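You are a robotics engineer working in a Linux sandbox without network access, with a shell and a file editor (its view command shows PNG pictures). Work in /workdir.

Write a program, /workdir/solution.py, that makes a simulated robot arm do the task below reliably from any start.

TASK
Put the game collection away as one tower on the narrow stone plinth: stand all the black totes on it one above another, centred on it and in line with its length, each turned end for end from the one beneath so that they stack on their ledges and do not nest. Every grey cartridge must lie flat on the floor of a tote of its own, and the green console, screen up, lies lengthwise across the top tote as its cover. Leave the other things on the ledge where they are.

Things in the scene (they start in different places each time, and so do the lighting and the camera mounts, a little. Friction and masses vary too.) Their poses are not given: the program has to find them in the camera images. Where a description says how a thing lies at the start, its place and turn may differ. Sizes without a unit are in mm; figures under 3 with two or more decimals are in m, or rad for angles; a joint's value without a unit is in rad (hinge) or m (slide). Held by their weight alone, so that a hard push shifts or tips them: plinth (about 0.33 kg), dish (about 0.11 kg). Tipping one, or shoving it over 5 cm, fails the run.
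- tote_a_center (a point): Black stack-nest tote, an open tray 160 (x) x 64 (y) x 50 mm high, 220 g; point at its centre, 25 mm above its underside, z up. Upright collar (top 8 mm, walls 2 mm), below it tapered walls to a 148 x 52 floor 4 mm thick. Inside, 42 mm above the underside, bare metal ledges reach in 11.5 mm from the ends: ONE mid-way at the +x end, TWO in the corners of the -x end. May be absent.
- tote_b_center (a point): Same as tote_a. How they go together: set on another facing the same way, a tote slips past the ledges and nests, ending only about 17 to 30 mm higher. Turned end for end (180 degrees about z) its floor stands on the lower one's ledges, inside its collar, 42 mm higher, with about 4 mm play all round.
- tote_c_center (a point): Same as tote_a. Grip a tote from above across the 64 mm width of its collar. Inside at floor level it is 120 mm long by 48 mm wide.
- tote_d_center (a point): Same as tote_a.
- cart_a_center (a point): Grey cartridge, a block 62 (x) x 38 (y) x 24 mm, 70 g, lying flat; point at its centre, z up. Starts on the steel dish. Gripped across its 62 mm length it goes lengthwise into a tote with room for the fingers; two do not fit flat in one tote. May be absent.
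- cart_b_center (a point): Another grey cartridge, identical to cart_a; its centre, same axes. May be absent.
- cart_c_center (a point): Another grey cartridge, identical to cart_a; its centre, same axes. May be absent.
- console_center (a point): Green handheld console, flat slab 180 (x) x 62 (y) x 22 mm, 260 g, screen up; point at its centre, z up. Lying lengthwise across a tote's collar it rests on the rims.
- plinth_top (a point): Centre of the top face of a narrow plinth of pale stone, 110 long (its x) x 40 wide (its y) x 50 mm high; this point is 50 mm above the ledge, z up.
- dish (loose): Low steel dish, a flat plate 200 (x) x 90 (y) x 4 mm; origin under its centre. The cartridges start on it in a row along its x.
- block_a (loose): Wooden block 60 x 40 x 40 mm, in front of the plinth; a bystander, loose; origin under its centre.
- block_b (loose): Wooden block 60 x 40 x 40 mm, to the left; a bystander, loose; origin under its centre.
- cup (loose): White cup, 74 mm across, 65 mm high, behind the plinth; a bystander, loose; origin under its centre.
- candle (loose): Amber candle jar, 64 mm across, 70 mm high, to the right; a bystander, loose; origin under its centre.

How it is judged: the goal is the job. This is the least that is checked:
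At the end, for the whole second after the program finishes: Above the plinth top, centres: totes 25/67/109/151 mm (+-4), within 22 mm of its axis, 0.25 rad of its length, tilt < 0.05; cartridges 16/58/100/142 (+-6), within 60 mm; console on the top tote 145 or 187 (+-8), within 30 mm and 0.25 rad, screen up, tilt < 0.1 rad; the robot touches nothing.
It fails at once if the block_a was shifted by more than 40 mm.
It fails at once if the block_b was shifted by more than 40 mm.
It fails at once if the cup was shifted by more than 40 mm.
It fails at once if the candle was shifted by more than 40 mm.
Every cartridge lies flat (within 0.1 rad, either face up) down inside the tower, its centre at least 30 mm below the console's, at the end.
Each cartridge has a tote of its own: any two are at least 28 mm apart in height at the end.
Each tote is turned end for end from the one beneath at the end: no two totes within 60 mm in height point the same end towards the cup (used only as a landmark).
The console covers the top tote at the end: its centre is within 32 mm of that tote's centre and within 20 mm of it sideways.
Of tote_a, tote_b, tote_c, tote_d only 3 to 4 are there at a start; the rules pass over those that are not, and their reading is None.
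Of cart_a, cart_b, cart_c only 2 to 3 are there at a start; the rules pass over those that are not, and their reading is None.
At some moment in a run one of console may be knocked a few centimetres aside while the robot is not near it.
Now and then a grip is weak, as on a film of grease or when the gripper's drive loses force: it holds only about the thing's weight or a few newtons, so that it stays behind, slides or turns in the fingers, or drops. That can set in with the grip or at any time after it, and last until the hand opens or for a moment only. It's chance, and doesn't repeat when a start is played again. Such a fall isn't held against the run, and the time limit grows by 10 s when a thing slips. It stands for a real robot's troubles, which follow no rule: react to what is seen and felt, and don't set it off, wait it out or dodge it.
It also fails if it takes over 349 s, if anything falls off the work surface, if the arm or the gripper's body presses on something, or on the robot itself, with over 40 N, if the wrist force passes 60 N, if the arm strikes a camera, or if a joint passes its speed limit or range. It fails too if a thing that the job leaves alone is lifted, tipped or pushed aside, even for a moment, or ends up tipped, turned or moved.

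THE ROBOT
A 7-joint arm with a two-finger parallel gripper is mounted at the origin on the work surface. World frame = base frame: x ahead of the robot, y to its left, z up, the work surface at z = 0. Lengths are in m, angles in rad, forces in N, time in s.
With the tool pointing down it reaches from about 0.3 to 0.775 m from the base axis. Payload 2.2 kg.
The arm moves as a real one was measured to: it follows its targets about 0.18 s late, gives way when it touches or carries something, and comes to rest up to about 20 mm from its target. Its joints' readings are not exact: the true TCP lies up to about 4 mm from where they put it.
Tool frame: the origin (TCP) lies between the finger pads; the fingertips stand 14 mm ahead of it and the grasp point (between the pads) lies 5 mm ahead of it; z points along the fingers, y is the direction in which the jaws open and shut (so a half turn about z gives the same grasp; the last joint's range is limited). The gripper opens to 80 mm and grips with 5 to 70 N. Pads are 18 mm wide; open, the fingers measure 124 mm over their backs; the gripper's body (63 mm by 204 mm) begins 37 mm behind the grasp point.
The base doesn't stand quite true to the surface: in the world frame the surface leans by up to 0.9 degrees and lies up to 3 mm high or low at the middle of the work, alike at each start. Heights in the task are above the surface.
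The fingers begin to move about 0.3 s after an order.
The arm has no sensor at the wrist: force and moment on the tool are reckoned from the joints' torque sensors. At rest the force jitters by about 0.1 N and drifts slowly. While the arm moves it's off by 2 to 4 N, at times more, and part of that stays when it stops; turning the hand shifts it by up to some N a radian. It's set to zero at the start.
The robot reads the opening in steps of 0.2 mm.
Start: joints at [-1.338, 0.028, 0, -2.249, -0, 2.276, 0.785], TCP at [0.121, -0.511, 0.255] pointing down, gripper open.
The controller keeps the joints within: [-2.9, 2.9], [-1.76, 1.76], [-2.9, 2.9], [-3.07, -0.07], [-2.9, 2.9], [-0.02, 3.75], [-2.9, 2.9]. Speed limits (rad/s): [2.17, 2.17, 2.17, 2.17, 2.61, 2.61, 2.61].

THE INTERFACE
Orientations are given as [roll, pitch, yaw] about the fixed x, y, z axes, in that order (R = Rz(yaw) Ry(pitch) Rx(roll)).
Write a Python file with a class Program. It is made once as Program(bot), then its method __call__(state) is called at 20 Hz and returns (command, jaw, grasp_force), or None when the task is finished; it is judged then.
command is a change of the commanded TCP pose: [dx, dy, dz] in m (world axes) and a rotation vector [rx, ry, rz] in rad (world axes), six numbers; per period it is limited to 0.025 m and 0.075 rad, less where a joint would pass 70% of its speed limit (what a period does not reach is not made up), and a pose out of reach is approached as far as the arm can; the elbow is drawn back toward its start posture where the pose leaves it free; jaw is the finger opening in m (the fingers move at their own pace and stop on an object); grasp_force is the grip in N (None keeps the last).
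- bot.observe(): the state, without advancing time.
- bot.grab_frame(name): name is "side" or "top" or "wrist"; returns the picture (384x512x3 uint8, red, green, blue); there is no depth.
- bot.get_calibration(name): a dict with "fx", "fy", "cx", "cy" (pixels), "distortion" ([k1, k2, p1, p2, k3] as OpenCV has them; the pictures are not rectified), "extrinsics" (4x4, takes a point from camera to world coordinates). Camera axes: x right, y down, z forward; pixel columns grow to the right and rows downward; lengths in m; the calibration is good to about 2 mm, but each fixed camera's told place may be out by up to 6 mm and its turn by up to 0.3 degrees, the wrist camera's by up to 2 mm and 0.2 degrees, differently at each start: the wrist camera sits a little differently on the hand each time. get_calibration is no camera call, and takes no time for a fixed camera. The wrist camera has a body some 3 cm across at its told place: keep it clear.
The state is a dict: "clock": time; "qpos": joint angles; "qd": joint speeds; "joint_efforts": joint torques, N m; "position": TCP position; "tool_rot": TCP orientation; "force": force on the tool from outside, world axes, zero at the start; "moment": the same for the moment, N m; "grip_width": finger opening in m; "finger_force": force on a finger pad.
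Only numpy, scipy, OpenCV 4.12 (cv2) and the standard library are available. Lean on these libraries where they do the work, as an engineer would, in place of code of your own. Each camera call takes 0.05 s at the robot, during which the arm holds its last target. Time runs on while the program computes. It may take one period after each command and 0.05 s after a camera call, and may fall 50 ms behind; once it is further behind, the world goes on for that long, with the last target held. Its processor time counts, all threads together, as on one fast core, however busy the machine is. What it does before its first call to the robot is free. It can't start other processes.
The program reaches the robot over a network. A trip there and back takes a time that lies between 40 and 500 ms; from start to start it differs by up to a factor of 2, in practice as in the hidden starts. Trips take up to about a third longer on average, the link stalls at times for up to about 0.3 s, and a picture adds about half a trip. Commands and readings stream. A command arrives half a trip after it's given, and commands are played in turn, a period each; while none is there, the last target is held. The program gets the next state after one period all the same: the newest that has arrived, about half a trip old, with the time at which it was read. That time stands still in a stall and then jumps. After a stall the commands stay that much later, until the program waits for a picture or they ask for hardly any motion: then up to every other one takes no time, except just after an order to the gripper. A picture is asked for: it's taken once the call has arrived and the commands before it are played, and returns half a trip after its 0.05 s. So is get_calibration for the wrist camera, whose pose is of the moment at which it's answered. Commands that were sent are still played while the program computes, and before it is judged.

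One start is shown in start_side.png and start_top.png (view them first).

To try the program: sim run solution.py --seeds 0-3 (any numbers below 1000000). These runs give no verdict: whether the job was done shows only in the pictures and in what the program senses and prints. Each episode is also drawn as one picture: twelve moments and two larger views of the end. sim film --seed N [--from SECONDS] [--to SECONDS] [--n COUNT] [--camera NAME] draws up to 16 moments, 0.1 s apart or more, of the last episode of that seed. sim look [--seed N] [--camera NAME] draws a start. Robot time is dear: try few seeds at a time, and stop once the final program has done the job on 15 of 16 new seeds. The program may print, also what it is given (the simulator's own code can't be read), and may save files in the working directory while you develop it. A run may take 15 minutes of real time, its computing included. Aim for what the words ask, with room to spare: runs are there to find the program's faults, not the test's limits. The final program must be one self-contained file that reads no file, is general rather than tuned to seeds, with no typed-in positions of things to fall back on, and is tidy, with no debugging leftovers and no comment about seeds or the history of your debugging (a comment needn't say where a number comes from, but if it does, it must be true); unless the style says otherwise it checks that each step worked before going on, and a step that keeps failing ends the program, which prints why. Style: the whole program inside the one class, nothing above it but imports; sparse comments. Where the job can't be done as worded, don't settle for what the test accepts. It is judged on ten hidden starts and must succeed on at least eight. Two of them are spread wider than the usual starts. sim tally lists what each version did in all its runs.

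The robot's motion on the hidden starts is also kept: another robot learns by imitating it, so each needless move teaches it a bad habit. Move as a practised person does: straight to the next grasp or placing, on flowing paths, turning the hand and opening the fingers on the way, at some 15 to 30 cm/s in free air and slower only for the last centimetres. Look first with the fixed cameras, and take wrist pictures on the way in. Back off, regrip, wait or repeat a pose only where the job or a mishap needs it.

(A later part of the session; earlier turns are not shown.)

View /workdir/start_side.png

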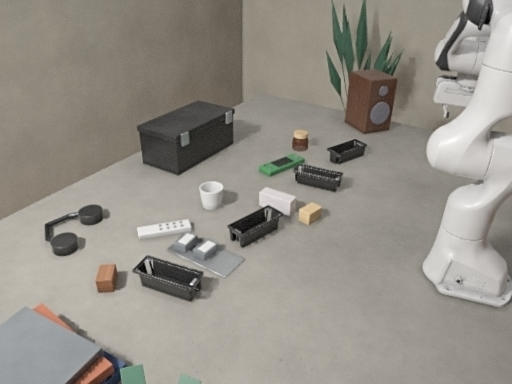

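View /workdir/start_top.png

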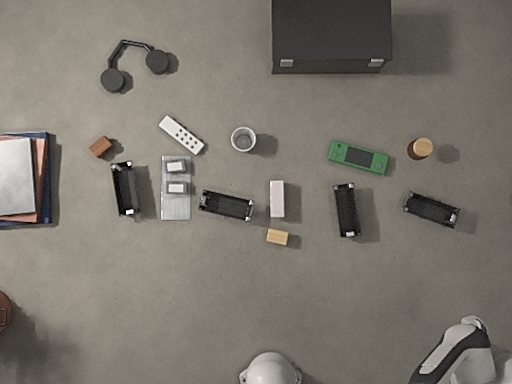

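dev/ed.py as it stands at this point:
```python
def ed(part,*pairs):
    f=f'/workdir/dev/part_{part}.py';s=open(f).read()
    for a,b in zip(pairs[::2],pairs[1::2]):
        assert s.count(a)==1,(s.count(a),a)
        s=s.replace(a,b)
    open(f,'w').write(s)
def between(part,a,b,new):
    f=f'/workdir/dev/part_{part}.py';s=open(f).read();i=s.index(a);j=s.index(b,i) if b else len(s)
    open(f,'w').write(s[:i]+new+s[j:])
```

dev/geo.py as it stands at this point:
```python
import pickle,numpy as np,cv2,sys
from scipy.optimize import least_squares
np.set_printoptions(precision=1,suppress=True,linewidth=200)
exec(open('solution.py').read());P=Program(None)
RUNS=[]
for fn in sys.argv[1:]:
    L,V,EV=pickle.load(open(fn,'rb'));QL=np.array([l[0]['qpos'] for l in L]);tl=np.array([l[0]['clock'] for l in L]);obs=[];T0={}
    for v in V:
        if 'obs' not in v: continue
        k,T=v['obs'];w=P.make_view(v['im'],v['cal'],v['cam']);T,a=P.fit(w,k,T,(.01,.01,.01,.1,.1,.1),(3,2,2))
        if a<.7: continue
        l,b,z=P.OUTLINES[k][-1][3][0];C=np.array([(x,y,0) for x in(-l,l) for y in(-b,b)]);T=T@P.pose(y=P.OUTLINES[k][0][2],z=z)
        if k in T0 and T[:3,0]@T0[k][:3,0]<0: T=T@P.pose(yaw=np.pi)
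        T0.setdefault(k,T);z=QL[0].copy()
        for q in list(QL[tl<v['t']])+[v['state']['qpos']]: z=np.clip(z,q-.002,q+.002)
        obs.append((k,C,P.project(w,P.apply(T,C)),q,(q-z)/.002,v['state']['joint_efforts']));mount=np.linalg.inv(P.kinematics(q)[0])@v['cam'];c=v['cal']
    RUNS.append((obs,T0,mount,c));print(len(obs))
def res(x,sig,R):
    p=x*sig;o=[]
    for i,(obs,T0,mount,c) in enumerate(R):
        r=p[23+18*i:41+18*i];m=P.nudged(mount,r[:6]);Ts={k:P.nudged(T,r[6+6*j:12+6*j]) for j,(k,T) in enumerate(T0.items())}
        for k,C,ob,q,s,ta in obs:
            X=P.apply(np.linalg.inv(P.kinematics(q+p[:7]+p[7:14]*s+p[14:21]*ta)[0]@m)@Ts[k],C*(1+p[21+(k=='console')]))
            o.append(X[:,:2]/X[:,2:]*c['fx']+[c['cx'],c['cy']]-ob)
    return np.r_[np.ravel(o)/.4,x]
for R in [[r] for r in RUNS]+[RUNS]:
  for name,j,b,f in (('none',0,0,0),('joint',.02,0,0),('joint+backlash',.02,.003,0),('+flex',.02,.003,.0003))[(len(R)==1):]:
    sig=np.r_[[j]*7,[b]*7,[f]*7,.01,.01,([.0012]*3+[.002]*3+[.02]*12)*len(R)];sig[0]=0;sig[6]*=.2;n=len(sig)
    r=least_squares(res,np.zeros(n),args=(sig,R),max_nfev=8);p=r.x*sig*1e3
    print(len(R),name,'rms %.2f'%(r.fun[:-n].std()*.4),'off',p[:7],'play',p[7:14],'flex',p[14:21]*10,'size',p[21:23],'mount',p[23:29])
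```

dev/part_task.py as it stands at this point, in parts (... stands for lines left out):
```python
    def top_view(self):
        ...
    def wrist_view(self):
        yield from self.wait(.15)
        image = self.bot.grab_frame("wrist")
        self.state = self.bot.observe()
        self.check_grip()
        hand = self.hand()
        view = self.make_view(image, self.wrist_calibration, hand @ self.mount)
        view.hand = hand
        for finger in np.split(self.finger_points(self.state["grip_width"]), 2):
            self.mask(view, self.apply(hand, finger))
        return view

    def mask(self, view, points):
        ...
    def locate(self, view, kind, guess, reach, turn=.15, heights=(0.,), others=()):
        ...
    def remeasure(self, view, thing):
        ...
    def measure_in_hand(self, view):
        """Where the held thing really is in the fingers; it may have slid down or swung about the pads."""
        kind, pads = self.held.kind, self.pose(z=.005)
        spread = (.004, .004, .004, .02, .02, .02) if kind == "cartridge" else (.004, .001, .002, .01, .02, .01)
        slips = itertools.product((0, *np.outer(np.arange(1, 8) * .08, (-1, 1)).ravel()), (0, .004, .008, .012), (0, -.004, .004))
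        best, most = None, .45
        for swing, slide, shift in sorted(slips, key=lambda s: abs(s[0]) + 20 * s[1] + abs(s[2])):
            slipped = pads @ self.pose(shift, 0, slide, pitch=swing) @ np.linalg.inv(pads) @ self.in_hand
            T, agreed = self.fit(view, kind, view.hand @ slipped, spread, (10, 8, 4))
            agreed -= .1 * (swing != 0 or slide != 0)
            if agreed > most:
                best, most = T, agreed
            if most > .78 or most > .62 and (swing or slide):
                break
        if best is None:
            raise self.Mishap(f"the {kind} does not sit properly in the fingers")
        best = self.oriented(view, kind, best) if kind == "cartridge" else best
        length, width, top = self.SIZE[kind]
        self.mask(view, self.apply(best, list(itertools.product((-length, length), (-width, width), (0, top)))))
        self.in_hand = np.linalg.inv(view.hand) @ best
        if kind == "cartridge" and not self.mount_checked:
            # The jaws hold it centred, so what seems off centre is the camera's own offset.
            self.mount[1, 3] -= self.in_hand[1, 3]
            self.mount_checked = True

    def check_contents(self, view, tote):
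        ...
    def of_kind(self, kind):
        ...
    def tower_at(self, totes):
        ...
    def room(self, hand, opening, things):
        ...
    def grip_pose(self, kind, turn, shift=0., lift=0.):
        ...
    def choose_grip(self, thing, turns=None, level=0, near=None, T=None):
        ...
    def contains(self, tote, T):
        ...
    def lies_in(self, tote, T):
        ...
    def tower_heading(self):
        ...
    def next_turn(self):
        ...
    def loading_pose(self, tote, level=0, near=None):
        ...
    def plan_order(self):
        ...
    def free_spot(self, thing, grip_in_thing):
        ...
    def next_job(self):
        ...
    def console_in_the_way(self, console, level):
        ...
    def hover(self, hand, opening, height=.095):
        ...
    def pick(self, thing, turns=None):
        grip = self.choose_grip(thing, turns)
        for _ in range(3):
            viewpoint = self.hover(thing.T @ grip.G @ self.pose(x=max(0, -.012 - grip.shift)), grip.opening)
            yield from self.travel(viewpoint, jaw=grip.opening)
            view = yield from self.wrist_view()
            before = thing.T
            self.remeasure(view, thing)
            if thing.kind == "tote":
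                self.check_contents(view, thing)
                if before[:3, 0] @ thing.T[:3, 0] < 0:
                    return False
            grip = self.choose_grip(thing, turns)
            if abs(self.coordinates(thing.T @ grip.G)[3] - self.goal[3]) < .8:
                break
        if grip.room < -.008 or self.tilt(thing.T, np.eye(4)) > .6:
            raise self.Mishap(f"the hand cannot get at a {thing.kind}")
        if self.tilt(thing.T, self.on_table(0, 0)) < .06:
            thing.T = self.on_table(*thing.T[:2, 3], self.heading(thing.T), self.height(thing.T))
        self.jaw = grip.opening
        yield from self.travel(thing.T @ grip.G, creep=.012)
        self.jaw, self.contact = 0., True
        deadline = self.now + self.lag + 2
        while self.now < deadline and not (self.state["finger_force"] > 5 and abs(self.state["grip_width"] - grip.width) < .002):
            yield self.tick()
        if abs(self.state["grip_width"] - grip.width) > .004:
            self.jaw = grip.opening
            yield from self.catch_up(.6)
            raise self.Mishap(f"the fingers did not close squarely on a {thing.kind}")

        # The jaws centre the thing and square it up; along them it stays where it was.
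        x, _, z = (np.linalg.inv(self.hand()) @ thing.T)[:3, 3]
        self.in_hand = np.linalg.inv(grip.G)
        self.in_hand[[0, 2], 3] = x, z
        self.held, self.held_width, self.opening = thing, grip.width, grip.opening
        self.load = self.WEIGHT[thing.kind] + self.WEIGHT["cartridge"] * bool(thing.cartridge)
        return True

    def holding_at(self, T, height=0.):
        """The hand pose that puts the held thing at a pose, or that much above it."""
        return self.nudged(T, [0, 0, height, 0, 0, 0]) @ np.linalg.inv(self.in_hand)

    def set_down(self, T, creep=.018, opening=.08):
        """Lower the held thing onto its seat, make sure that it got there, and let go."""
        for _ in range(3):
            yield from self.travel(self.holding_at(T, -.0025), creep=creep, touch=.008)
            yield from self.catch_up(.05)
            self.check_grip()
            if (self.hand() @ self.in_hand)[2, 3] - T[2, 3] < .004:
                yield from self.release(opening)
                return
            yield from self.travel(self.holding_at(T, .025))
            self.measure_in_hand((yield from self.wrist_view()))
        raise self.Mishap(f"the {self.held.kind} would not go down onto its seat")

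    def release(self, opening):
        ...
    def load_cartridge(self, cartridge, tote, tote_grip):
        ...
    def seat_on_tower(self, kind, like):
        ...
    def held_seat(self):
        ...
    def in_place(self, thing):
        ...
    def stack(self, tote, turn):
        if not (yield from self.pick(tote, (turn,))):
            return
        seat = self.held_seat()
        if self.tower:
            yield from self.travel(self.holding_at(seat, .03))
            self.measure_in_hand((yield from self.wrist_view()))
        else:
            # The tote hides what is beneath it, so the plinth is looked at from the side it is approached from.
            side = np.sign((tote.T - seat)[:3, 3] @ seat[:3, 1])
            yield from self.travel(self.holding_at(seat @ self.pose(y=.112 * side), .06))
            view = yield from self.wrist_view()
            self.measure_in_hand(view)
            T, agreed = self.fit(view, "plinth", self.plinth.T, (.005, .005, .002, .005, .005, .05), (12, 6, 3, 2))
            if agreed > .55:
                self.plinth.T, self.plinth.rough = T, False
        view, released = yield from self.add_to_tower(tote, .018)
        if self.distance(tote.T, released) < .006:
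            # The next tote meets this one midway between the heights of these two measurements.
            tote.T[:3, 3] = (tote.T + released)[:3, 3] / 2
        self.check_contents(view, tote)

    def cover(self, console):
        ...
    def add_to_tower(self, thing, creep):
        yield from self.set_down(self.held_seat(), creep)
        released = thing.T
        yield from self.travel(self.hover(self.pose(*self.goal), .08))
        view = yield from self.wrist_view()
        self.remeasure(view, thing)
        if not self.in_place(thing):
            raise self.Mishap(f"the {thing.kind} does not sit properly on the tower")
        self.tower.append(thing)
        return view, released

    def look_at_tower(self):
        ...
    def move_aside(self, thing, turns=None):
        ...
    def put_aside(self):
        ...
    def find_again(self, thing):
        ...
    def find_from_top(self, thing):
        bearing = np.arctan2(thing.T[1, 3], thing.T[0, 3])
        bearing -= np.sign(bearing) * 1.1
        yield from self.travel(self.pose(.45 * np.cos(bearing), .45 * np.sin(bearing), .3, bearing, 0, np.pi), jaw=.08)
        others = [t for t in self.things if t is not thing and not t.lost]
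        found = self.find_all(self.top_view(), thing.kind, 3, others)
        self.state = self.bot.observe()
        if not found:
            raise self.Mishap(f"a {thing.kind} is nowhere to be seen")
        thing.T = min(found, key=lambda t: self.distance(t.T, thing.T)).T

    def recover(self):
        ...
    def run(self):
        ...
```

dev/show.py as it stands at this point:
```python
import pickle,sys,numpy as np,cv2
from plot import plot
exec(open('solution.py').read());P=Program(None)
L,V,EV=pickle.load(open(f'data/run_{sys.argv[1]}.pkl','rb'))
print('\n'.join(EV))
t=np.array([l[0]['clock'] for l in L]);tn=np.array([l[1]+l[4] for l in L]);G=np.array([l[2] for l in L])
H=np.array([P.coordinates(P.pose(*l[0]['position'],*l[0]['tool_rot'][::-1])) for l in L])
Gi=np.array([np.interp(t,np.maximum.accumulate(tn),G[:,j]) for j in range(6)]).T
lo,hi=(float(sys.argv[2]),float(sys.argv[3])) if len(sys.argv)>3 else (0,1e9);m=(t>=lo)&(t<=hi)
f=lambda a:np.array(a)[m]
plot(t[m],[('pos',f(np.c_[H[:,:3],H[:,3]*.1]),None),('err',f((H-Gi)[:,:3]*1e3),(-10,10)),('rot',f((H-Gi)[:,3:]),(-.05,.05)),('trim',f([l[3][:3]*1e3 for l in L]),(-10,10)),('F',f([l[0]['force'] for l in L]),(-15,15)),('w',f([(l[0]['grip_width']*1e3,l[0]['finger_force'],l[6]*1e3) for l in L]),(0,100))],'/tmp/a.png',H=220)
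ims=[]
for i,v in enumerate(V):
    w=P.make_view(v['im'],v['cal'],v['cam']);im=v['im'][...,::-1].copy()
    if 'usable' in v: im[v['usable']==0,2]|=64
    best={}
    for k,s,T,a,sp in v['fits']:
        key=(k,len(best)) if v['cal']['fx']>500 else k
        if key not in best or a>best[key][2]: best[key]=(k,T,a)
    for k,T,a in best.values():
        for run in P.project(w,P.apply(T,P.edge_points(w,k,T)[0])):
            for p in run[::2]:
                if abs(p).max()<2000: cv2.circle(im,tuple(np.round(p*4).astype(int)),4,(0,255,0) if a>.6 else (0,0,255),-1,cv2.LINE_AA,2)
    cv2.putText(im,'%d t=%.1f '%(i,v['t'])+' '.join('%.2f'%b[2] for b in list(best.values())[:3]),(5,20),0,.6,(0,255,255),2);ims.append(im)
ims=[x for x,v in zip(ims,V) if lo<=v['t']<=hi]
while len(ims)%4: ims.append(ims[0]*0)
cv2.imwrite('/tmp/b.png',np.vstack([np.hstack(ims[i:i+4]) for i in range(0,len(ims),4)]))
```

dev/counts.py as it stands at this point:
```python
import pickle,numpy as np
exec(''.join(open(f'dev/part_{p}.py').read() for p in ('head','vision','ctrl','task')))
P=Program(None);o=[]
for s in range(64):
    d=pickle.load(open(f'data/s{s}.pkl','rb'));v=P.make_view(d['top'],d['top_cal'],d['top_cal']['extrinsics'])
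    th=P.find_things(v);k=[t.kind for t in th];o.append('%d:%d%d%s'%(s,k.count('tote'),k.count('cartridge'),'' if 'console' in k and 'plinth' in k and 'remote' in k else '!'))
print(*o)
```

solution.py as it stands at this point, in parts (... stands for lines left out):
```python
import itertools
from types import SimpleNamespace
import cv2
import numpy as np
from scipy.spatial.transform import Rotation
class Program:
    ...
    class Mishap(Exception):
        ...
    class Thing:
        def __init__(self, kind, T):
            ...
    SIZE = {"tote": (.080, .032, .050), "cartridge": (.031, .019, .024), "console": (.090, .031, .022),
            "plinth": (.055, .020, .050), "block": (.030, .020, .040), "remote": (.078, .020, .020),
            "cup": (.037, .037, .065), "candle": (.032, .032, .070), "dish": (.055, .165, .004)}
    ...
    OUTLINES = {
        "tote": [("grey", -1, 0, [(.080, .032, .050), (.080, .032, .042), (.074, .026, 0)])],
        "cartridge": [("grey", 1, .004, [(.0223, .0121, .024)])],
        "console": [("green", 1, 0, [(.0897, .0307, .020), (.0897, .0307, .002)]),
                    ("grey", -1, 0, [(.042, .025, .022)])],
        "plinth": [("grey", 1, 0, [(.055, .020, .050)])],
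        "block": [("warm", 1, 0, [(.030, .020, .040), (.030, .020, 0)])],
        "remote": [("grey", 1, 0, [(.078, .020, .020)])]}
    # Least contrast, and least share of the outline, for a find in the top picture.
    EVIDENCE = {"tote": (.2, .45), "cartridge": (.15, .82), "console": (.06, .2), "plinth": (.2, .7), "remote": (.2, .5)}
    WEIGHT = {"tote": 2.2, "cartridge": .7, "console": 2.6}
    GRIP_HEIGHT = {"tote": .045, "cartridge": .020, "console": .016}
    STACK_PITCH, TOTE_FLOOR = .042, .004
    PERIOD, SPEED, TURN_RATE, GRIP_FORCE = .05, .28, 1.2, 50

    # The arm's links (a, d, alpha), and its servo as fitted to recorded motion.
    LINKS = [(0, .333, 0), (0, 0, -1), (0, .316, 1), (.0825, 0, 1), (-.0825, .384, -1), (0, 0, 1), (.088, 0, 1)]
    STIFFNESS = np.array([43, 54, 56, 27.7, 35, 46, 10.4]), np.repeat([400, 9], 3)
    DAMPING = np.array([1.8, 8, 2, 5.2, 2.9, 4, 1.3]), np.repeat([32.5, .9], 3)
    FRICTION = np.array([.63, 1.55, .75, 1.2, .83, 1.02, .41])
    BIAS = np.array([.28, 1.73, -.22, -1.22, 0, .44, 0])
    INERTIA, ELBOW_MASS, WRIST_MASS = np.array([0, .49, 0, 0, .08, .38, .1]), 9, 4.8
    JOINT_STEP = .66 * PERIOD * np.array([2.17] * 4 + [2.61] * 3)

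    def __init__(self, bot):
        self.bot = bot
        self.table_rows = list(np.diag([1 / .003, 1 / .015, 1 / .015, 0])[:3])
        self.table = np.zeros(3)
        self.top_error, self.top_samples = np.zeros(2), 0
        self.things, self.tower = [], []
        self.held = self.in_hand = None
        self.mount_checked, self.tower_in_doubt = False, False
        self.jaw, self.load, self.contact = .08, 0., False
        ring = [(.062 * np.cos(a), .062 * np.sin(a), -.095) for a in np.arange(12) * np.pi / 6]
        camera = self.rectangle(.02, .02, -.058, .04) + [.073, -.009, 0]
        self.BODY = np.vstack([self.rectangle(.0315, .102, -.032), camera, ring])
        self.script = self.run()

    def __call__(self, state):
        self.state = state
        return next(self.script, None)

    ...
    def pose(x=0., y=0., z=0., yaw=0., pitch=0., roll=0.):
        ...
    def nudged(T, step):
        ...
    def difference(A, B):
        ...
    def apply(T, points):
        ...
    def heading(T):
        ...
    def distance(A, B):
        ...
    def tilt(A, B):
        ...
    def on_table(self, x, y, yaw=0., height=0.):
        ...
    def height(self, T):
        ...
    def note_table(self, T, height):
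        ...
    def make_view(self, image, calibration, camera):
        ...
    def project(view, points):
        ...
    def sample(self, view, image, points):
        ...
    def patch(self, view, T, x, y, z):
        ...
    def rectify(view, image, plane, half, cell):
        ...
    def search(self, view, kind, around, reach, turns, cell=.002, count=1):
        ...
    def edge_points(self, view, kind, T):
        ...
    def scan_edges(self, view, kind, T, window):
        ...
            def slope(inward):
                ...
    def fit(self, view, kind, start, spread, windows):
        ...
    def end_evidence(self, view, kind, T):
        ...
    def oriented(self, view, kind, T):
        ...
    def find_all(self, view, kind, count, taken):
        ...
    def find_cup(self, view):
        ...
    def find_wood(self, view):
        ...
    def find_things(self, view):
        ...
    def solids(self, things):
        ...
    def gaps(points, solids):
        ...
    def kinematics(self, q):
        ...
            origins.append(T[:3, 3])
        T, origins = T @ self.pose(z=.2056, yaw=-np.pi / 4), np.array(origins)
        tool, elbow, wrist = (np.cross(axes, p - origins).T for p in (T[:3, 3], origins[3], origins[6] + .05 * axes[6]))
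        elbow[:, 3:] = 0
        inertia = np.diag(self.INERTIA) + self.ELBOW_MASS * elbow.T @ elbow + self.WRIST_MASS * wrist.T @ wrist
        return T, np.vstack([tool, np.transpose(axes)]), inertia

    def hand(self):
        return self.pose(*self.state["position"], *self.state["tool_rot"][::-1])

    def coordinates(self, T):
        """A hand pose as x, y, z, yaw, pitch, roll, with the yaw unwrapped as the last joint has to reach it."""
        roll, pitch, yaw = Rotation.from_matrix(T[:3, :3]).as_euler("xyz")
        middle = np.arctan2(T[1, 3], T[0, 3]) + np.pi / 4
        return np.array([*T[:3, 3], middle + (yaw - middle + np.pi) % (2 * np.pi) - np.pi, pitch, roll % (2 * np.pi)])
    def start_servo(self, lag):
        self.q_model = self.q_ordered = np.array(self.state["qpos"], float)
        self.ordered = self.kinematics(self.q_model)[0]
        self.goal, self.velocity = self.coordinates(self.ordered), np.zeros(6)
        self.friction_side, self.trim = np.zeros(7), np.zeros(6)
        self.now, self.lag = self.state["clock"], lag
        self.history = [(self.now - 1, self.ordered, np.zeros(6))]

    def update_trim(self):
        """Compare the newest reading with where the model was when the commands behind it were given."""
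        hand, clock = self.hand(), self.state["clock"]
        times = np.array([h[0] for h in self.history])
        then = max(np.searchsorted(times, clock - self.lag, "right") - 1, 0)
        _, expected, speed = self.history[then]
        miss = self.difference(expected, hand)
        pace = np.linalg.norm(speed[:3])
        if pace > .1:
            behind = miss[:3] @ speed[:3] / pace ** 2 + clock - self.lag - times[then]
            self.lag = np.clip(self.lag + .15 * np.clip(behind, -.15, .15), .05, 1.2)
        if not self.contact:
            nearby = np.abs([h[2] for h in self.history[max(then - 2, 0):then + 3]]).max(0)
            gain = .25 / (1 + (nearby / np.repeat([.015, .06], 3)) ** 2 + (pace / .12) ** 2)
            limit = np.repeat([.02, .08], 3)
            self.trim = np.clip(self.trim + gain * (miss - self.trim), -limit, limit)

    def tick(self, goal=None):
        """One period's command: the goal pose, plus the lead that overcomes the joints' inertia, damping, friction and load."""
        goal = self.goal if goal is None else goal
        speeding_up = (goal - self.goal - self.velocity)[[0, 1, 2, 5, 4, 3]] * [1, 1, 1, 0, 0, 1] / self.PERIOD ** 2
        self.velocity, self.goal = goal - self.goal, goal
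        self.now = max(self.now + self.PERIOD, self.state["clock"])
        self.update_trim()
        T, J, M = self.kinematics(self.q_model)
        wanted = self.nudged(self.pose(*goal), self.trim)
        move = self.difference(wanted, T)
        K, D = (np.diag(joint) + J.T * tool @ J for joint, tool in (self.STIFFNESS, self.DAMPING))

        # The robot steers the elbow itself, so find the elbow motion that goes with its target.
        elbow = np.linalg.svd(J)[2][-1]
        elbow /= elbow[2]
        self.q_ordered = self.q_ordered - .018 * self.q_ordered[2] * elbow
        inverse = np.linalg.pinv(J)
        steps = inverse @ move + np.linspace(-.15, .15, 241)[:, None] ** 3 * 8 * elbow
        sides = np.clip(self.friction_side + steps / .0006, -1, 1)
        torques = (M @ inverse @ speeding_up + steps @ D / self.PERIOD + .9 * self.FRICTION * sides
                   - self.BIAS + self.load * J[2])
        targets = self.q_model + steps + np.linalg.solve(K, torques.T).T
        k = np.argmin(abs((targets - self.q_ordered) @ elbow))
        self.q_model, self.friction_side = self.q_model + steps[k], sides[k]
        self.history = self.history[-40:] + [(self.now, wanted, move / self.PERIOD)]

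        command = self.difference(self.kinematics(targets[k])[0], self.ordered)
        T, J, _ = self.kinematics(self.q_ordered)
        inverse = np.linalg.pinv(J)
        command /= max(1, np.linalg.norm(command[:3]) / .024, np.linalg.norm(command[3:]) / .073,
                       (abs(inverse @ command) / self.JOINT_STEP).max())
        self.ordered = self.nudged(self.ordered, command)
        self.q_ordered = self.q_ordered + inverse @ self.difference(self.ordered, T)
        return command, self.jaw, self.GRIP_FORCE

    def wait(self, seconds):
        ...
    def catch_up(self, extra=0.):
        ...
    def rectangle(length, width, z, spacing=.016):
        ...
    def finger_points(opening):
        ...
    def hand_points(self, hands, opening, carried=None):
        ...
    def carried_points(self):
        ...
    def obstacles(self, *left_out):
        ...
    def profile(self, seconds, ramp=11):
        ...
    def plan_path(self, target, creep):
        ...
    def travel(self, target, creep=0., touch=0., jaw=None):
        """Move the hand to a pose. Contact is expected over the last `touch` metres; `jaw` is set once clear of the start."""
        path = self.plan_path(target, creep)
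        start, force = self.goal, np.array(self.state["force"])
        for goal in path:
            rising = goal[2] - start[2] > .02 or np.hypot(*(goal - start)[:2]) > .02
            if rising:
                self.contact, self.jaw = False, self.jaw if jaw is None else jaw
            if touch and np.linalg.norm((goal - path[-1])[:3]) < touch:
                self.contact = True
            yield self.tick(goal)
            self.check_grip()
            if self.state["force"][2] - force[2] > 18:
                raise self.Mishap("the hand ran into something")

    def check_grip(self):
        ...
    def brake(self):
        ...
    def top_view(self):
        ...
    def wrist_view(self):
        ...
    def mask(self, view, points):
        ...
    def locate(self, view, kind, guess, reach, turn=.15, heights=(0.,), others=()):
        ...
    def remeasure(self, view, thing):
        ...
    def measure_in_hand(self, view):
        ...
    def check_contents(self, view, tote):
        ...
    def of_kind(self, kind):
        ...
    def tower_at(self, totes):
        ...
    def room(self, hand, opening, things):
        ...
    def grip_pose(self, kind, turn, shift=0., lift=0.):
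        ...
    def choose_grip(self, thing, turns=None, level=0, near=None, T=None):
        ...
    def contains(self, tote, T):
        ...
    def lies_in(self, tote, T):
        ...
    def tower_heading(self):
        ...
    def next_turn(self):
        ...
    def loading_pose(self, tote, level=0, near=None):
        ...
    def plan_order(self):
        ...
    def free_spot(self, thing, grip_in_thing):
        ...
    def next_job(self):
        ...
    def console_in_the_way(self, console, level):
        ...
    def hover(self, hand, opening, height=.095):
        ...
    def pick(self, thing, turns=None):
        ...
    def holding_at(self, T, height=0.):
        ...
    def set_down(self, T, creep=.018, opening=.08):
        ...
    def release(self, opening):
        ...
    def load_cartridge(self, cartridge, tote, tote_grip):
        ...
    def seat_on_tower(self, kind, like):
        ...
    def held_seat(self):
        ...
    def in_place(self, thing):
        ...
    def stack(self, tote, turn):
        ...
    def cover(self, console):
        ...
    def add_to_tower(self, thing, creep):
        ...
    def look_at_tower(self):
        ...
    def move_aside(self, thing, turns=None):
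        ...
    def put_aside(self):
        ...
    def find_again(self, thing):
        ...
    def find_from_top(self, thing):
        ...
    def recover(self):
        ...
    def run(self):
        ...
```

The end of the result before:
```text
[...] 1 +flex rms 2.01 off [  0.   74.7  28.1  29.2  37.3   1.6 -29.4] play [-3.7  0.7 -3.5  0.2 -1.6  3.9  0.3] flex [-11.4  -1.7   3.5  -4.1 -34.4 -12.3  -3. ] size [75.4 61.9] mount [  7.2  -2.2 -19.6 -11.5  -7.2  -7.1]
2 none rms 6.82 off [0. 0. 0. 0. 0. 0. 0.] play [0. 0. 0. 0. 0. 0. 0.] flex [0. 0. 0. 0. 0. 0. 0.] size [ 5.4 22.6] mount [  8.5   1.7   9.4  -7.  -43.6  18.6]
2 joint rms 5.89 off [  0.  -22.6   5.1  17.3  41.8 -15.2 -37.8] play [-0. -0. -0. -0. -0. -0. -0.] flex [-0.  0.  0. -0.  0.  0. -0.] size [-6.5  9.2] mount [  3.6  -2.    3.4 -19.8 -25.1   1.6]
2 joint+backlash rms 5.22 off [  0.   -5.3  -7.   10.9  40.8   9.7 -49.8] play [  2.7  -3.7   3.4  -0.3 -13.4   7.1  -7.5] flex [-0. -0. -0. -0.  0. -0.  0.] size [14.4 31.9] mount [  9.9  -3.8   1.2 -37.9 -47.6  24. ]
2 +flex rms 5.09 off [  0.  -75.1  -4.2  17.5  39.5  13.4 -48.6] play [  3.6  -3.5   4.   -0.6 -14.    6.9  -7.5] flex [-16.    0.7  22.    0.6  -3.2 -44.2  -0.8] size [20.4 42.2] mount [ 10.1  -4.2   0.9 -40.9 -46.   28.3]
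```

```bash
cd /workdir; python3 dev/show.py 2 | cut -c1-120; python3 dev/show.py 3 | cut -c1-120
```

```text
4.3  locate cartridge pic 1 [653.9 -234.0 4.4 | -0.000 -0.000 2.075] d [-3.5  2.   0.4] ['1.00'] 0.00s ev 2.87
6.1  locate cartridge pic 2 [651.0 -240.7 4.4 | 0.000 0.001 2.070] d [-6.3 -4.7  0.4] ['1.00'] 0.01s ev 2.82
7.8  locate cartridge pic 3 [648.7 -239.0 3.9 | 0.002 0.004 2.066] d [-8.6 -3.  -0.1] ['1.00'] 0.01s ev 3.31
9.5  locate cartridge pic 4 [650.7 -236.9 3.9 | 0.000 0.000 2.079] d [-6.6 -0.9 -0.1] ['1.00'] 0.01s ev 3.00
11.3  locate cartridge pic 5 [651.6 -235.2 3.7 | 0.000 0.000 2.079] d [-5.8  0.8 -0.3] ['1.00'] 0.01s ev 3.82
13.0  locate cartridge pic 6 [649.1 -244.8 8.1 | 0.002 0.000 2.066] d [-8.2 -8.8  4.1] ['1.00'] 0.00s ev 3.34
14.7  locate cartridge pic 7 [646.3 -242.3 4.7 | 0.003 0.001 2.066] d [-11.   -6.3   0.7] ['0.85'] 0.01s ev 3.44
16.4  locate cartridge pic 8 [647.3 -241.9 3.3 | 0.001 0.001 2.064] d [-10.   -5.9  -0.7] ['1.00'] 0.01s ev 2.78
18.1  locate cartridge pic 9 [649.8 -243.4 6.8 | 0.002 0.001 2.071] d [-7.5 -7.4  2.8] ['1.00'] 0.01s ev 3.44
19.8  locate cartridge pic 10 [649.0 -242.7 3.5 | 0.000 0.000 2.071] d [-8.3 -6.7 -0.5] ['1.00'] 0.01s ev 3.45
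21.5  locate cartridge pic 11 [651.5 -241.8 8.5 | 0.001 0.002 2.079] d [-5.8 -5.8  4.5] ['1.00'] 0.01s ev 3.92
23.2  locate cartridge pic 12 [654.5 -241.5 7.6 | -0.000 0.001 2.083] d [-2.8 -5.5  3.6] ['1.00'] 0.00s ev 2.96
26.6  locate console pic 13 [537.7 360.0 -0.9 | 0.001 0.011 2.290] d [-0.1 -7.3 -0.9] ['0.96'] 0.01s 
28.3  locate console pic 14 [539.0 358.5 -1.8 | -0.001 0.005 2.275] d [ 1.1 -8.8 -1.8] ['0.98'] 0.00s 
30.0  locate console pic 15 [538.8 357.4 1.2 | -0.001 0.008 2.291] d [ 1.  -9.9  1.2] ['0.73'] 0.00s 
32.0  locate console pic 16 [531.7 360.9 1.2 | 0.003 -0.004 2.284] d [-6.2 -6.5  1.2] ['0.88'] 0.01s 
33.7  locate console pic 17 [535.1 359.6 0.6 | -0.002 0.011 2.286] d [-2.7 -7.7  0.6] ['0.89'] 0.01s 
35.4  locate console pic 18 [535.1 353.9 -0.9 | 0.003 0.009 2.267] d [ -2.7 -13.4  -0.9] ['0.97'] 0.01s 
37.1  locate console pic 19 [535.3 358.5 -0.3 | 0.005 0.012 2.276] d [-2.5 -8.8 -0.3] ['0.82'] 0.01s 
38.9  locate console pic 20 [530.9 357.4 -2.5 | 0.003 0.009 2.276] d [ -6.9 -10.   -2.5] ['0.98'] 0.00s 
40.6  locate console pic 21 [533.2 360.4 -0.2 | 0.001 0.006 2.277] d [-4.6 -6.9 -0.2] ['0.92'] 0.00s 
42.3  locate console pic 22 [534.9 359.1 -1.7 | 0.001 0.010 2.265] d [-2.9 -8.2 -1.7] ['0.94'] 0.01s 
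44.1  locate console pic 23 [535.2 361.0 -0.6 | -0.002 0.015 2.285] d [-2.6 -6.4 -0.6] ['0.88'] 0.00s 
45.7  locate console pic 24 [578.0 330.3 0.8 | 0.003 0.004 2.277] d [ 40.2 -37.1   0.8] ['0.94'] 0.01s 
3.8  locate console pic 1 [536.9 -285.6 3.0 | -0.004 0.001 0.168] d [1.2 4.8 3. ] ['0.87'] 0.01s 
5.5  locate console pic 2 [535.5 -290.0 3.3 | -0.002 0.001 0.167] d [-0.2  0.5  3.3] ['0.84'] 0.01s 
7.1  locate console pic 3 [533.6 -289.7 3.7 | -0.009 0.004 0.162] d [-2.1  0.8  3.7] ['0.93'] 0.01s 
8.8  locate console pic 4 [533.8 -287.0 1.9 | 0.001 0.004 0.165] d [-1.9  3.4  1.9] ['0.90'] 0.01s 
10.5  locate console pic 5 [536.0 -284.9 2.2 | 0.002 -0.000 0.174] d [0.3 5.6 2.2] ['1.00'] 0.01s 
12.2  locate console pic 6 [531.7 -291.9 3.6 | -0.001 0.007 0.171] d [-4.  -1.5  3.6] ['1.00'] 0.01s 
13.9  locate console pic 7 [529.5 -290.1 2.5 | -0.003 0.010 0.165] d [-6.2  0.4  2.5] ['0.84'] 0.01s 
15.7  locate console pic 8 [530.4 -290.1 2.7 | -0.001 0.009 0.161] d [-5.3  0.4  2.7] ['0.91'] 0.00s 
17.4  locate console pic 9 [532.4 -291.0 4.4 | -0.006 0.007 0.177] d [-3.3 -0.5  4.4] ['0.82'] 0.01s 
19.0  locate console pic 10 [529.8 -290.1 1.9 | 0.000 0.009 0.168] d [-5.9  0.3  1.9] ['0.99'] 0.01s 
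20.7  locate console pic 11 [532.9 -291.6 4.3 | -0.006 0.007 0.178] d [-2.8 -1.2  4.3] ['0.99'] 0.01s 
22.4  locate console pic 12 [534.2 -290.7 2.9 | 0.002 0.004 0.175] d [-1.5 -0.3  2.9] ['1.00'] 0.00s 
25.2  locate cartridge pic 13 [687.5 129.8 4.4 | -0.001 -0.000 1.351] d [ 1.8 -3.6  0.4] ['1.00'] 0.00s ev 4.04
26.9  locate cartridge pic 14 None d None ['0.03', '0.03', '0.01', '0.01', '0.01', '0.01'] 0.02s 
28.5  locate cartridge pic 15 [687.0 132.6 7.7 | -0.000 0.003 1.351] d [ 1.3 -0.8  3.7] ['1.00'] 0.00s ev 3.79
30.3  locate cartridge pic 16 [683.3 132.9 5.1 | -0.001 -0.000 1.355] d [-2.4 -0.6  1.1] ['1.00'] 0.01s ev 3.31
32.0  locate cartridge pic 17 [686.5 132.0 5.0 | -0.000 0.001 1.347] d [ 0.8 -1.4  1. ] ['1.00'] 0.00s ev 4.14
33.7  locate cartridge pic 18 [673.7 124.2 7.2 | -0.000 0.001 1.329] d [-12.   -9.2   3.2] ['1.00'] 0.01s ev 3.01
35.4  locate cartridge pic 19 [688.7 134.2 4.2 | -0.001 0.002 1.338] d [3.  0.8 0.2] ['1.00'] 0.01s ev 3.01
37.2  locate cartridge pic 20 [689.0 123.4 4.4 | 0.000 0.000 1.329] d [  3.3 -10.1   0.4] ['1.00'] 0.01s ev 2.95
38.9  locate cartridge pic 21 [687.9 137.3 -0.6 | -0.001 0.001 1.334] d [ 2.2  3.9 -4.6] ['1.00'] 0.01s ev 4.10
40.6  locate cartridge pic 22 [684.0 128.7 0.6 | 0.001 0.001 1.315] d [-1.7 -4.7 -3.4] ['1.00'] 0.01s ev 3.50
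42.2  locate cartridge pic 23 [686.7 134.0 5.0 | 0.001 0.001 1.341] d [1.  0.6 1. ] ['1.00'] 0.00s ev 3.72
43.8  locate cartridge pic 24 [687.6 128.6 5.2 | 0.000 0.000 1.339] d [ 1.9 -4.8  1.2] ['1.00'] 0.00s ev 3.04
```

```bash
cd /workdir; sed -i "s/if a<.7: continue/if a<.7 or abs(v['state']['qd']).max()>.12 or (k in T0 and np.linalg.norm((T-T0[k])[:2,3])>.03): continue/; s/max_nfev=8)/max_nfev=15,loss='soft_l1',f_scale=2)/; s/r.fun\[:-n\].std()\*.4/np.median(abs(r.fun[:-n]))*.4*1.48/" dev/geo.py; OMP_NUM_THREADS=1 python3 dev/geo.py data/keep/geo[23].pkl
```

```text
23
18
1 joint rms 0.76 off [  0.  -15.2  -1.8   5.   24.3  -0.4 -27.8] play [ 0. -0. -0.  0. -0.  0.  0.] flex [ 0.  0.  0.  0. -0.  0. -0.] size [-19.5 -10.8] mount [-0.   0.3 -1.2 -0.1  5.3 -2.3]
1 joint+backlash rms 0.54 off [  0.  -20.   -1.7   1.   26.1  -6.5 -36.1] play [ 0.9 -0.5 -0.9 -0.9 -1.9 -1.1 -6.5] flex [ 0. -0.  0.  0. -0.  0. -0.] size [-18.4  -9.4] mount [ 0.3 -0.  -0.5 -1.8  4.1 -2.2]
1 +flex rms 0.50 off [  0.  -16.5  -3.5   8.2  26.2  -4.9 -39.8] play [ 0.3 -0.1 -1.  -0.8 -1.7 -1.2 -5.7] flex [ 3.4 -0.4 -2.5 -3.5  6.5 -1.9 -0.3] size [-19.2 -10.8] mount [ 0.2  0.3 -0.6 -0.4  4.2 -2.4]
1 joint rms 0.78 off [  0.  -15.    1.9  -6.8  23.1   2.8  -8.3] play [ 0.  0. -0. -0. -0. -0.  0.] flex [-0. -0. -0. -0.  0. -0. -0.] size [ -4.6 -18.4] mount [ 0.6  0.9  1.6  0.9 -3.8 -1.8]
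1 joint+backlash rms 0.66 off [ 0.  -3.5  1.2 -9.  25.7  4.5 -6.9] play [-2.3 -1.1 -1.6 -1.1 -0.2 -0.1 -1.1] flex [-0.  0. -0.  0.  0.  0. -0.] size [  4.3 -15.2] mount [ 0.8  0.5  2.8 -1.2 -3.4 -1.5]
1 +flex rms 0.49 off [  0.  -38.2  -2.  -18.2  21.1   0.6  -3.1] play [-1.  -1.3  0.  -1.1 -1.4 -0.1 -1.4] flex [-25.8  -2.2  12.9   2.9   0.5   6.5  -0.9] size [ -2.  -13.6] mount [ 0.2  0.2  1.5 -2.3 -1.4 -0.8]
2 none rms 1.28 off [0. 0. 0. 0. 0. 0. 0.] play [0. 0. 0. 0. 0. 0. 0.] flex [0. 0. 0. 0. 0. 0. 0.] size [-16.1 -11.9] mount [-0.4  0.8  0.3  1.7  8.1  1.3]
2 joint rms 0.78 off [  0.  -12.9  -1.2   2.5  24.2  -0.7 -22.4] play [-0. -0.  0. -0. -0.  0. -0.] flex [ 0. -0. -0.  0.  0. -0.  0.] size [-14.6 -14.4] mount [ 0.1 -0.1 -1.4 -0.3  4.4 -6.1]
2 joint+backlash rms 0.63 off [  0.   -0.8  -1.8   3.6  26.7  -3.4 -26.9] play [-0.6 -1.1 -1.  -1.  -1.1 -0.6 -4.4] flex [-0.  0. -0.  0.  0. -0. -0.] size [-12.6 -13.7] mount [ 0.6 -0.1 -1.  -1.1  2.6 -5.3]
2 +flex rms 0.57 off [  0.  -20.3  -1.3   1.5  25.3  -5.7 -27.3] play [-0.7 -1.5 -0.7 -1.5 -1.4 -1.1 -3.7] flex [-4.  -1.6  3.6 -0.2 10.3  6.4 -0.7] size [ -8.2 -11.1] mount [ 1.1 -0.4 -2.5 -1.8  1.8 -4.3]
```

```bash
cd /workdir/dev; python3 - <<'E'
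from ed import *
ed('head','''    STIFFNESS =''','''    JOINT_OFFSET, JOINT_PLAY = np.array([0, 0, 0, 0, .028, 0, -.02]), .0011
    STIFFNESS =''',"and its servo as fitted to recorded motion.","and its joints' errors and servo as fitted to recorded pictures and motion.",
'''        self.state = state
        return next''','''        self.read(state)
        return next''','''        self.held = self.in_hand = None
''','''        self.held = self.in_hand = self.links = None
''')
ed('ctrl','''    def hand(self):
        return self.pose(*self.state["position"], *self.state["tool_rot"][::-1])
''','''    def read(self, state):
        """Take in a state; the links follow the joints' readings with some play."""
        q = np.array(state["qpos"], float)
        self.links = q if self.links is None else np.clip(self.links, q - self.JOINT_PLAY, q + self.JOINT_PLAY)
        self.state, self.hand = state, self.kinematics(self.links + self.JOINT_OFFSET)[0]
''','self.coordinates(self.ordered), np.zeros(6)','self.coordinates(self.hand), np.zeros(6)',
'''        self.now, self.lag = self.state["clock"], lag
        self.history = [(self.now - 1, self.ordered, np.zeros(6))]
''','''        self.now, self.lag, self.usual_lag = self.state["clock"], lag, lag
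        self.history = [(self.now - 1, self.hand, np.zeros(6), False)]
''','hand, clock = self.hand(), self.state["clock"]','clock = self.state["clock"]','_, expected, speed =','_, expected, speed, touching =','self.difference(expected, hand)','self.difference(expected, self.hand)',
'''        if not self.contact:
''','''        if not (touching or self.contact):
''','max(then - 2, 0):then + 3]','max(then - 3, 0):then + 4]','move / self.PERIOD)]','move / self.PERIOD, self.contact)]',
'T, J, M = self.kinematics(self.q_model)','T, J, M = self.kinematics(self.q_model + self.JOINT_OFFSET)',
'''        start, force = self.goal, np.array(self.state["force"])
''','''        start, force, pressing = self.goal, self.state["force"][2], 0
''','''            if self.state["force"][2] - force[2] > 18:
''','''            pressing = pressing + 1 if self.state["force"][2] - force > 15 else 0
            if pressing > 2:
''')
s=open('part_task.py').read().replace('self.hand()','self.hand').replace('self.state = self.bot.observe()','self.read(self.bot.observe())');open('part_task.py','w').write(s)
ed('task','self.mount = np.linalg.inv(self.hand) @','self.mount = np.linalg.inv(self.pose(*self.state["position"], *self.state["tool_rot"][::-1])) @',
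'''        self.check_grip()
        hand = self.hand
        view = self.make_view(image, self.wrist_calibration, hand @ self.mount)
        view.hand = hand
''','''        # Waiting for a picture makes up whatever delay stalls of the link have added.
        self.lag = self.usual_lag = self.usual_lag + .4 * min(self.lag - self.usual_lag, .05)
        self.check_grip()
        view = self.make_view(image, self.wrist_calibration, self.hand @ self.mount)
''','self.apply(hand, finger)','self.apply(self.hand, finger)','view.hand @ slipped','self.hand @ slipped','np.linalg.inv(view.hand)','np.linalg.inv(self.hand)',
'def set_down(self, T, creep=.018, opening=.08):','def set_down(self, T, creep, opening=.08, tolerance=.007):','[2, 3] - T[2, 3] < .004:','[2, 3] - T[2, 3] < tolerance:',
'self.set_down(self.held_seat(), creep)','self.set_down(self.held_seat(), creep, tolerance=.0045 if self.tower and thing.kind == "tote" else .008)',
'(.005, .005, .002, .005, .005, .05)','(.005, .005, .001, .005, .005, .05)')
s=open('wrap.py').read().replace('s.hand()','s.hand');open('wrap.py','w').write(s)
s=open('show.py').read().replace("P.pose(*l[0]['position'],*l[0]['tool_rot'][::-1])","P.read(l[0]) or P.hand");open('show.py','w').write(s)
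E
cat > plan_test.py <<'E'
import pickle,numpy as np,time,sys,os
exec(''.join(open(f'dev/part_{p}.py').read() for p in ('head','vision','ctrl','task')))
rng=np.random.default_rng(0);KN=[]
class F(Program):
    def at(s,T): s.goal=s.coordinates(T)
    def grab(s,t,turns=None):
        g=s.choose_grip(t,turns);s.at(t.T@g.G);s.log.append('%s%s%s'%(t.kind[:3],'[%d]'%(g.room*1e3) if g.room<.002 else '','s%d'%(g.shift*1e3) if abs(g.shift)>.02 else ''));return g
    def load_cartridge(s,c,t,g): s.grab(c);r,h=s.loading_pose(t);s.at(h);t.cartridge=c;s.things.remove(c)
    def stack(s,t,turn):
        g=s.grab(t,(turn,));y=s.goal[3];s.held=t;s.in_hand=np.linalg.inv(g.G);t.T=s.held_seat();s.held=None;s.at(t.T@g.G);s.log[-1]+='/%.1f'%abs(y-s.goal[3]);assert s.in_place(t);s.tower.append(t)
    def cover(s,c):
        T0=c.T
        for k in range(20):
            a=rng.uniform(0,6.3);c.T=s.nudged(T0,np.r_[rng.uniform(.045,.07)*np.array([np.cos(a),np.sin(a)]),0,0,0,rng.uniform(-.1,.1)])
            if s.gaps(s.apply(c.T,s.rectangle(.09,.031,0)),s.solids([t for t in s.things if t.kind not in('tote','console')]))[0].min()>.01: KN.append(s.choose_grip(c).room)
        c.T=T0;s.grab(c);s.tower.append(c)
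    def move_aside(s,t,turns=None):
        s.log.append('ASIDE');g=s.grab(t,turns);s.held=t;T=s.free_spot(t,g.G);s.log[-1]+='>%d'%(s.distance(T,t.T)*1e3);t.T=T;s.held=None;s.at(T@g.G)
for sd in range(64):
    P=F(None);P.log=[];d=pickle.load(open(f'data/s{sd}.pkl','rb'));P.read(d['state']);P.start_servo(.3)
    fn=f'/tmp/things{sd}.pkl'
    if not os.path.exists(fn): pickle.dump([(t.kind,t.T) for t in P.find_things(P.make_view(d['top'],d['top_cal'],d['top_cal']['extrinsics']))],open(fn,'wb'))
    P.things=[P.Thing(*a) for a in pickle.load(open(fn,'rb'))];P.plinth=P.of_kind('plinth')[0];P.dish=[P.Thing('dish',c.T) for c in P.of_kind('cartridge')];worst=0
    try:
        for k in range(16):
            t=time.process_time();j=P.next_job();worst=max(worst,time.process_time()-t)
            if j is None: break
        else: P.log.append('LOOP')
    except P.Mishap as m: P.log.append('FAIL '+str(m))
    print(sd,*P.log,'%.2fs'%worst)
KN=np.array(KN);print('knock blocked',(KN<-.002).mean(),(KN<-.008).mean())
E
cd ..; OMP_NUM_THREADS=1 python3 dev/plan_test.py
```

```text
0 car tot/0.3 car tot/2.1 tot/0.6 con 0.03s
1 car tot/0.2 car tot/2.1 car tot/0.1 con 0.04s
2 car tot/1.3 car tot/0.8 tot/0.7 con 0.04s
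3 car ASIDE car>160 tot/0.2 car tot/1.7 tot/1.5 con 0.05s
4 car tot/0.9 car[0] tot/2.3 tot/0.9 con 0.05s
5 car ASIDE con>301 tot/0.9 car tot/1.2 tot/1.4 tot/1.7 con 0.08s
6 car tot/0.5 car tot/0.9 tot/1.0 con 0.06s
7 car tot/1.1 car tot/1.7 tot/0.3 tot/1.7 con 0.05s
8 car car tot/1.4 tot/1.6 tot/0.9 tot/0.8 con 0.04s
9 car tot/0.0 car tot/2.2 car tot/0.4 tot/3.8 con 0.04s
10 car tot/2.1 car tot/1.4 car tot/1.3 cons-25 0.11s
11 car car tot/1.0 tot/2.6 tot/1.6 con 0.03s
12 car ASIDE con>252 tot/0.9 car tot/0.9 car tot/1.3 con 0.05s
13 car tot/0.2 car tot/1.5 tot/1.1 tot/1.0 con 0.03s
14 car tot/0.9 car tot/0.2 car tot/0.8 tot/0.9 cons55 0.08s
15 car ASIDE tot>41 ASIDE tot>14 tot/0.4 car tot/4.5 car tot/0.8 tot/0.1 con 0.07s
16 car car ASIDE car>369 car tot/0.4 tot/0.9 tot/0.2 con 0.09s
17 car tot/1.2 car tot/0.5 tot/1.2 con 0.08s
18 ASIDE car>239 car tot/0.3 tot/0.7 tot/2.1 tot/0.5 con 0.10s
19 car ASIDE con>330 tot/0.6 tot/2.1 tot/0.8 con 0.07s
20 car tot/0.1 car tot/1.3 tot/0.4 tot/1.5 con 0.04s
21 car tot/2.4 car tot/1.3 car tot/0.7 con 0.02s
22 car car tot/0.4 car tot/1.5 tot/1.8 con 0.04s
23 car car ASIDE car>160 ASIDE con>284 tot/0.3 tot/3.1 car tot/0.6 con 0.08s
24 car tot/1.5 car tot/0.6 tot/0.8 con 0.03s
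25 car car ASIDE car>201 car tot/0.4 tot/1.0 tot/2.0 tot/0.3 con 0.08s
26 car tot/1.2 car tot/1.0 tot/1.3 tot/1.6 cons-25 0.07s
27 car tot/0.0 car tot/2.1 car tot/0.8 con 0.03s
28 car ASIDE con>362 tot/1.8 car tot/1.7 car tot/1.1 con 0.07s
29 car ASIDE con>262 car tot/0.4 tot/0.3 tot/1.2 con 0.12s
30 car tot/0.3 car tot/0.2 tot/1.4 cons-25 0.06s
31 car car tot/0.6 car tot/2.2 tot/0.4 tot/0.5 con 0.06s
32 car tot/1.9 car tot/0.8 tot/0.5 con 0.02s
33 car tot/1.1 car tot/0.7 car tot/1.6 tot/0.4 con 0.04s
34 car ASIDE con>288 car tot/0.6 tot/1.3 tot/2.0 con 0.07s
35 car ASIDE con>86 car tot/0.4 tot/1.5 tot/0.9 tot/0.8 con 0.07s
36 car ASIDE con>75 tot/0.4 car tot/0.5 car tot/3.2 tot/1.8 con 0.06s
37 car ASIDE con>411 tot/1.5 car tot/0.8 car tot/0.2 tot/1.1 con 0.09s
38 car tot/0.3 car tot/1.3 tot/0.8 tot/2.2 con 0.03s
39 car tot/2.1 car tot/0.7 tot/0.4 tot/0.9 con 0.04s
40 car tot/1.1 car tot/0.5 tot/0.9 con 0.07s
41 car tot/1.4 car tot/0.1 tot/0.7 tot/1.3 con 0.03s
42 car tot/0.3 car tot/0.3 car tot/1.8 tot/0.7 cons-70 0.09s
43 car tot/0.6 car tot/0.7 tot/1.3 con 0.03s
44 car tot/0.8 car tot/1.6 car tot/1.0 con 0.02s
45 car tot/0.8 car tot/1.0 car tot/0.6 con 0.02s
46 car tot/0.8 car tot/0.8 car[1] tot/0.2 con 0.04s
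47 car tot/1.3 car tot/1.2 tot/0.4 con 0.02s
48 car tot/1.0 car tot/1.6 car tot/0.4 con 0.03s
49 car tot/0.4 car tot/0.4 tot/1.8 tot/0.3 cons25 0.04s
50 car tot/0.2 car tot/1.4 car tot/1.3 con 0.03s
51 car ASIDE con>429 car tot/1.4 tot/0.3 tot/0.2 tot/1.4 con 0.18s
52 car tot/1.0 car tot/1.0 car tot/2.3 tot/0.4 con 0.04s
53 car ASIDE con>138 car tot/0.4 tot/1.5 tot/0.4 con 0.07s
54 car tot/1.7 car tot/0.3 car tot/0.1 tot/0.9 con 0.08s
55 car tot/0.5 car tot/1.9 car tot/0.1 cons25 0.08s
56 car ASIDE con>354 tot/0.3 car tot/1.3 car tot/2.7 tot/0.1 con 0.11s
57 car tot/0.2 car tot/2.1 tot/0.6 con 0.03s
58 car tot/0.3 car tot/2.7 tot/0.3 cons25 0.10s
59 car tot/1.4 car tot/0.3 car tot/1.5 con 0.03s
60 car car tot/1.5 tot/1.7 car tot/1.3 con 0.03s
61 car car tot/0.1 tot/1.7 tot/0.5 tot/0.7 con 0.05s
62 car car car tot/1.4 tot/0.9 tot/2.0 con 0.04s
63 car ASIDE con>354 tot/1.4 car tot/0.1 tot/0.2 tot/0.9 con 0.12s
knock blocked 0.017025089605734768 0.005376344086021506
```

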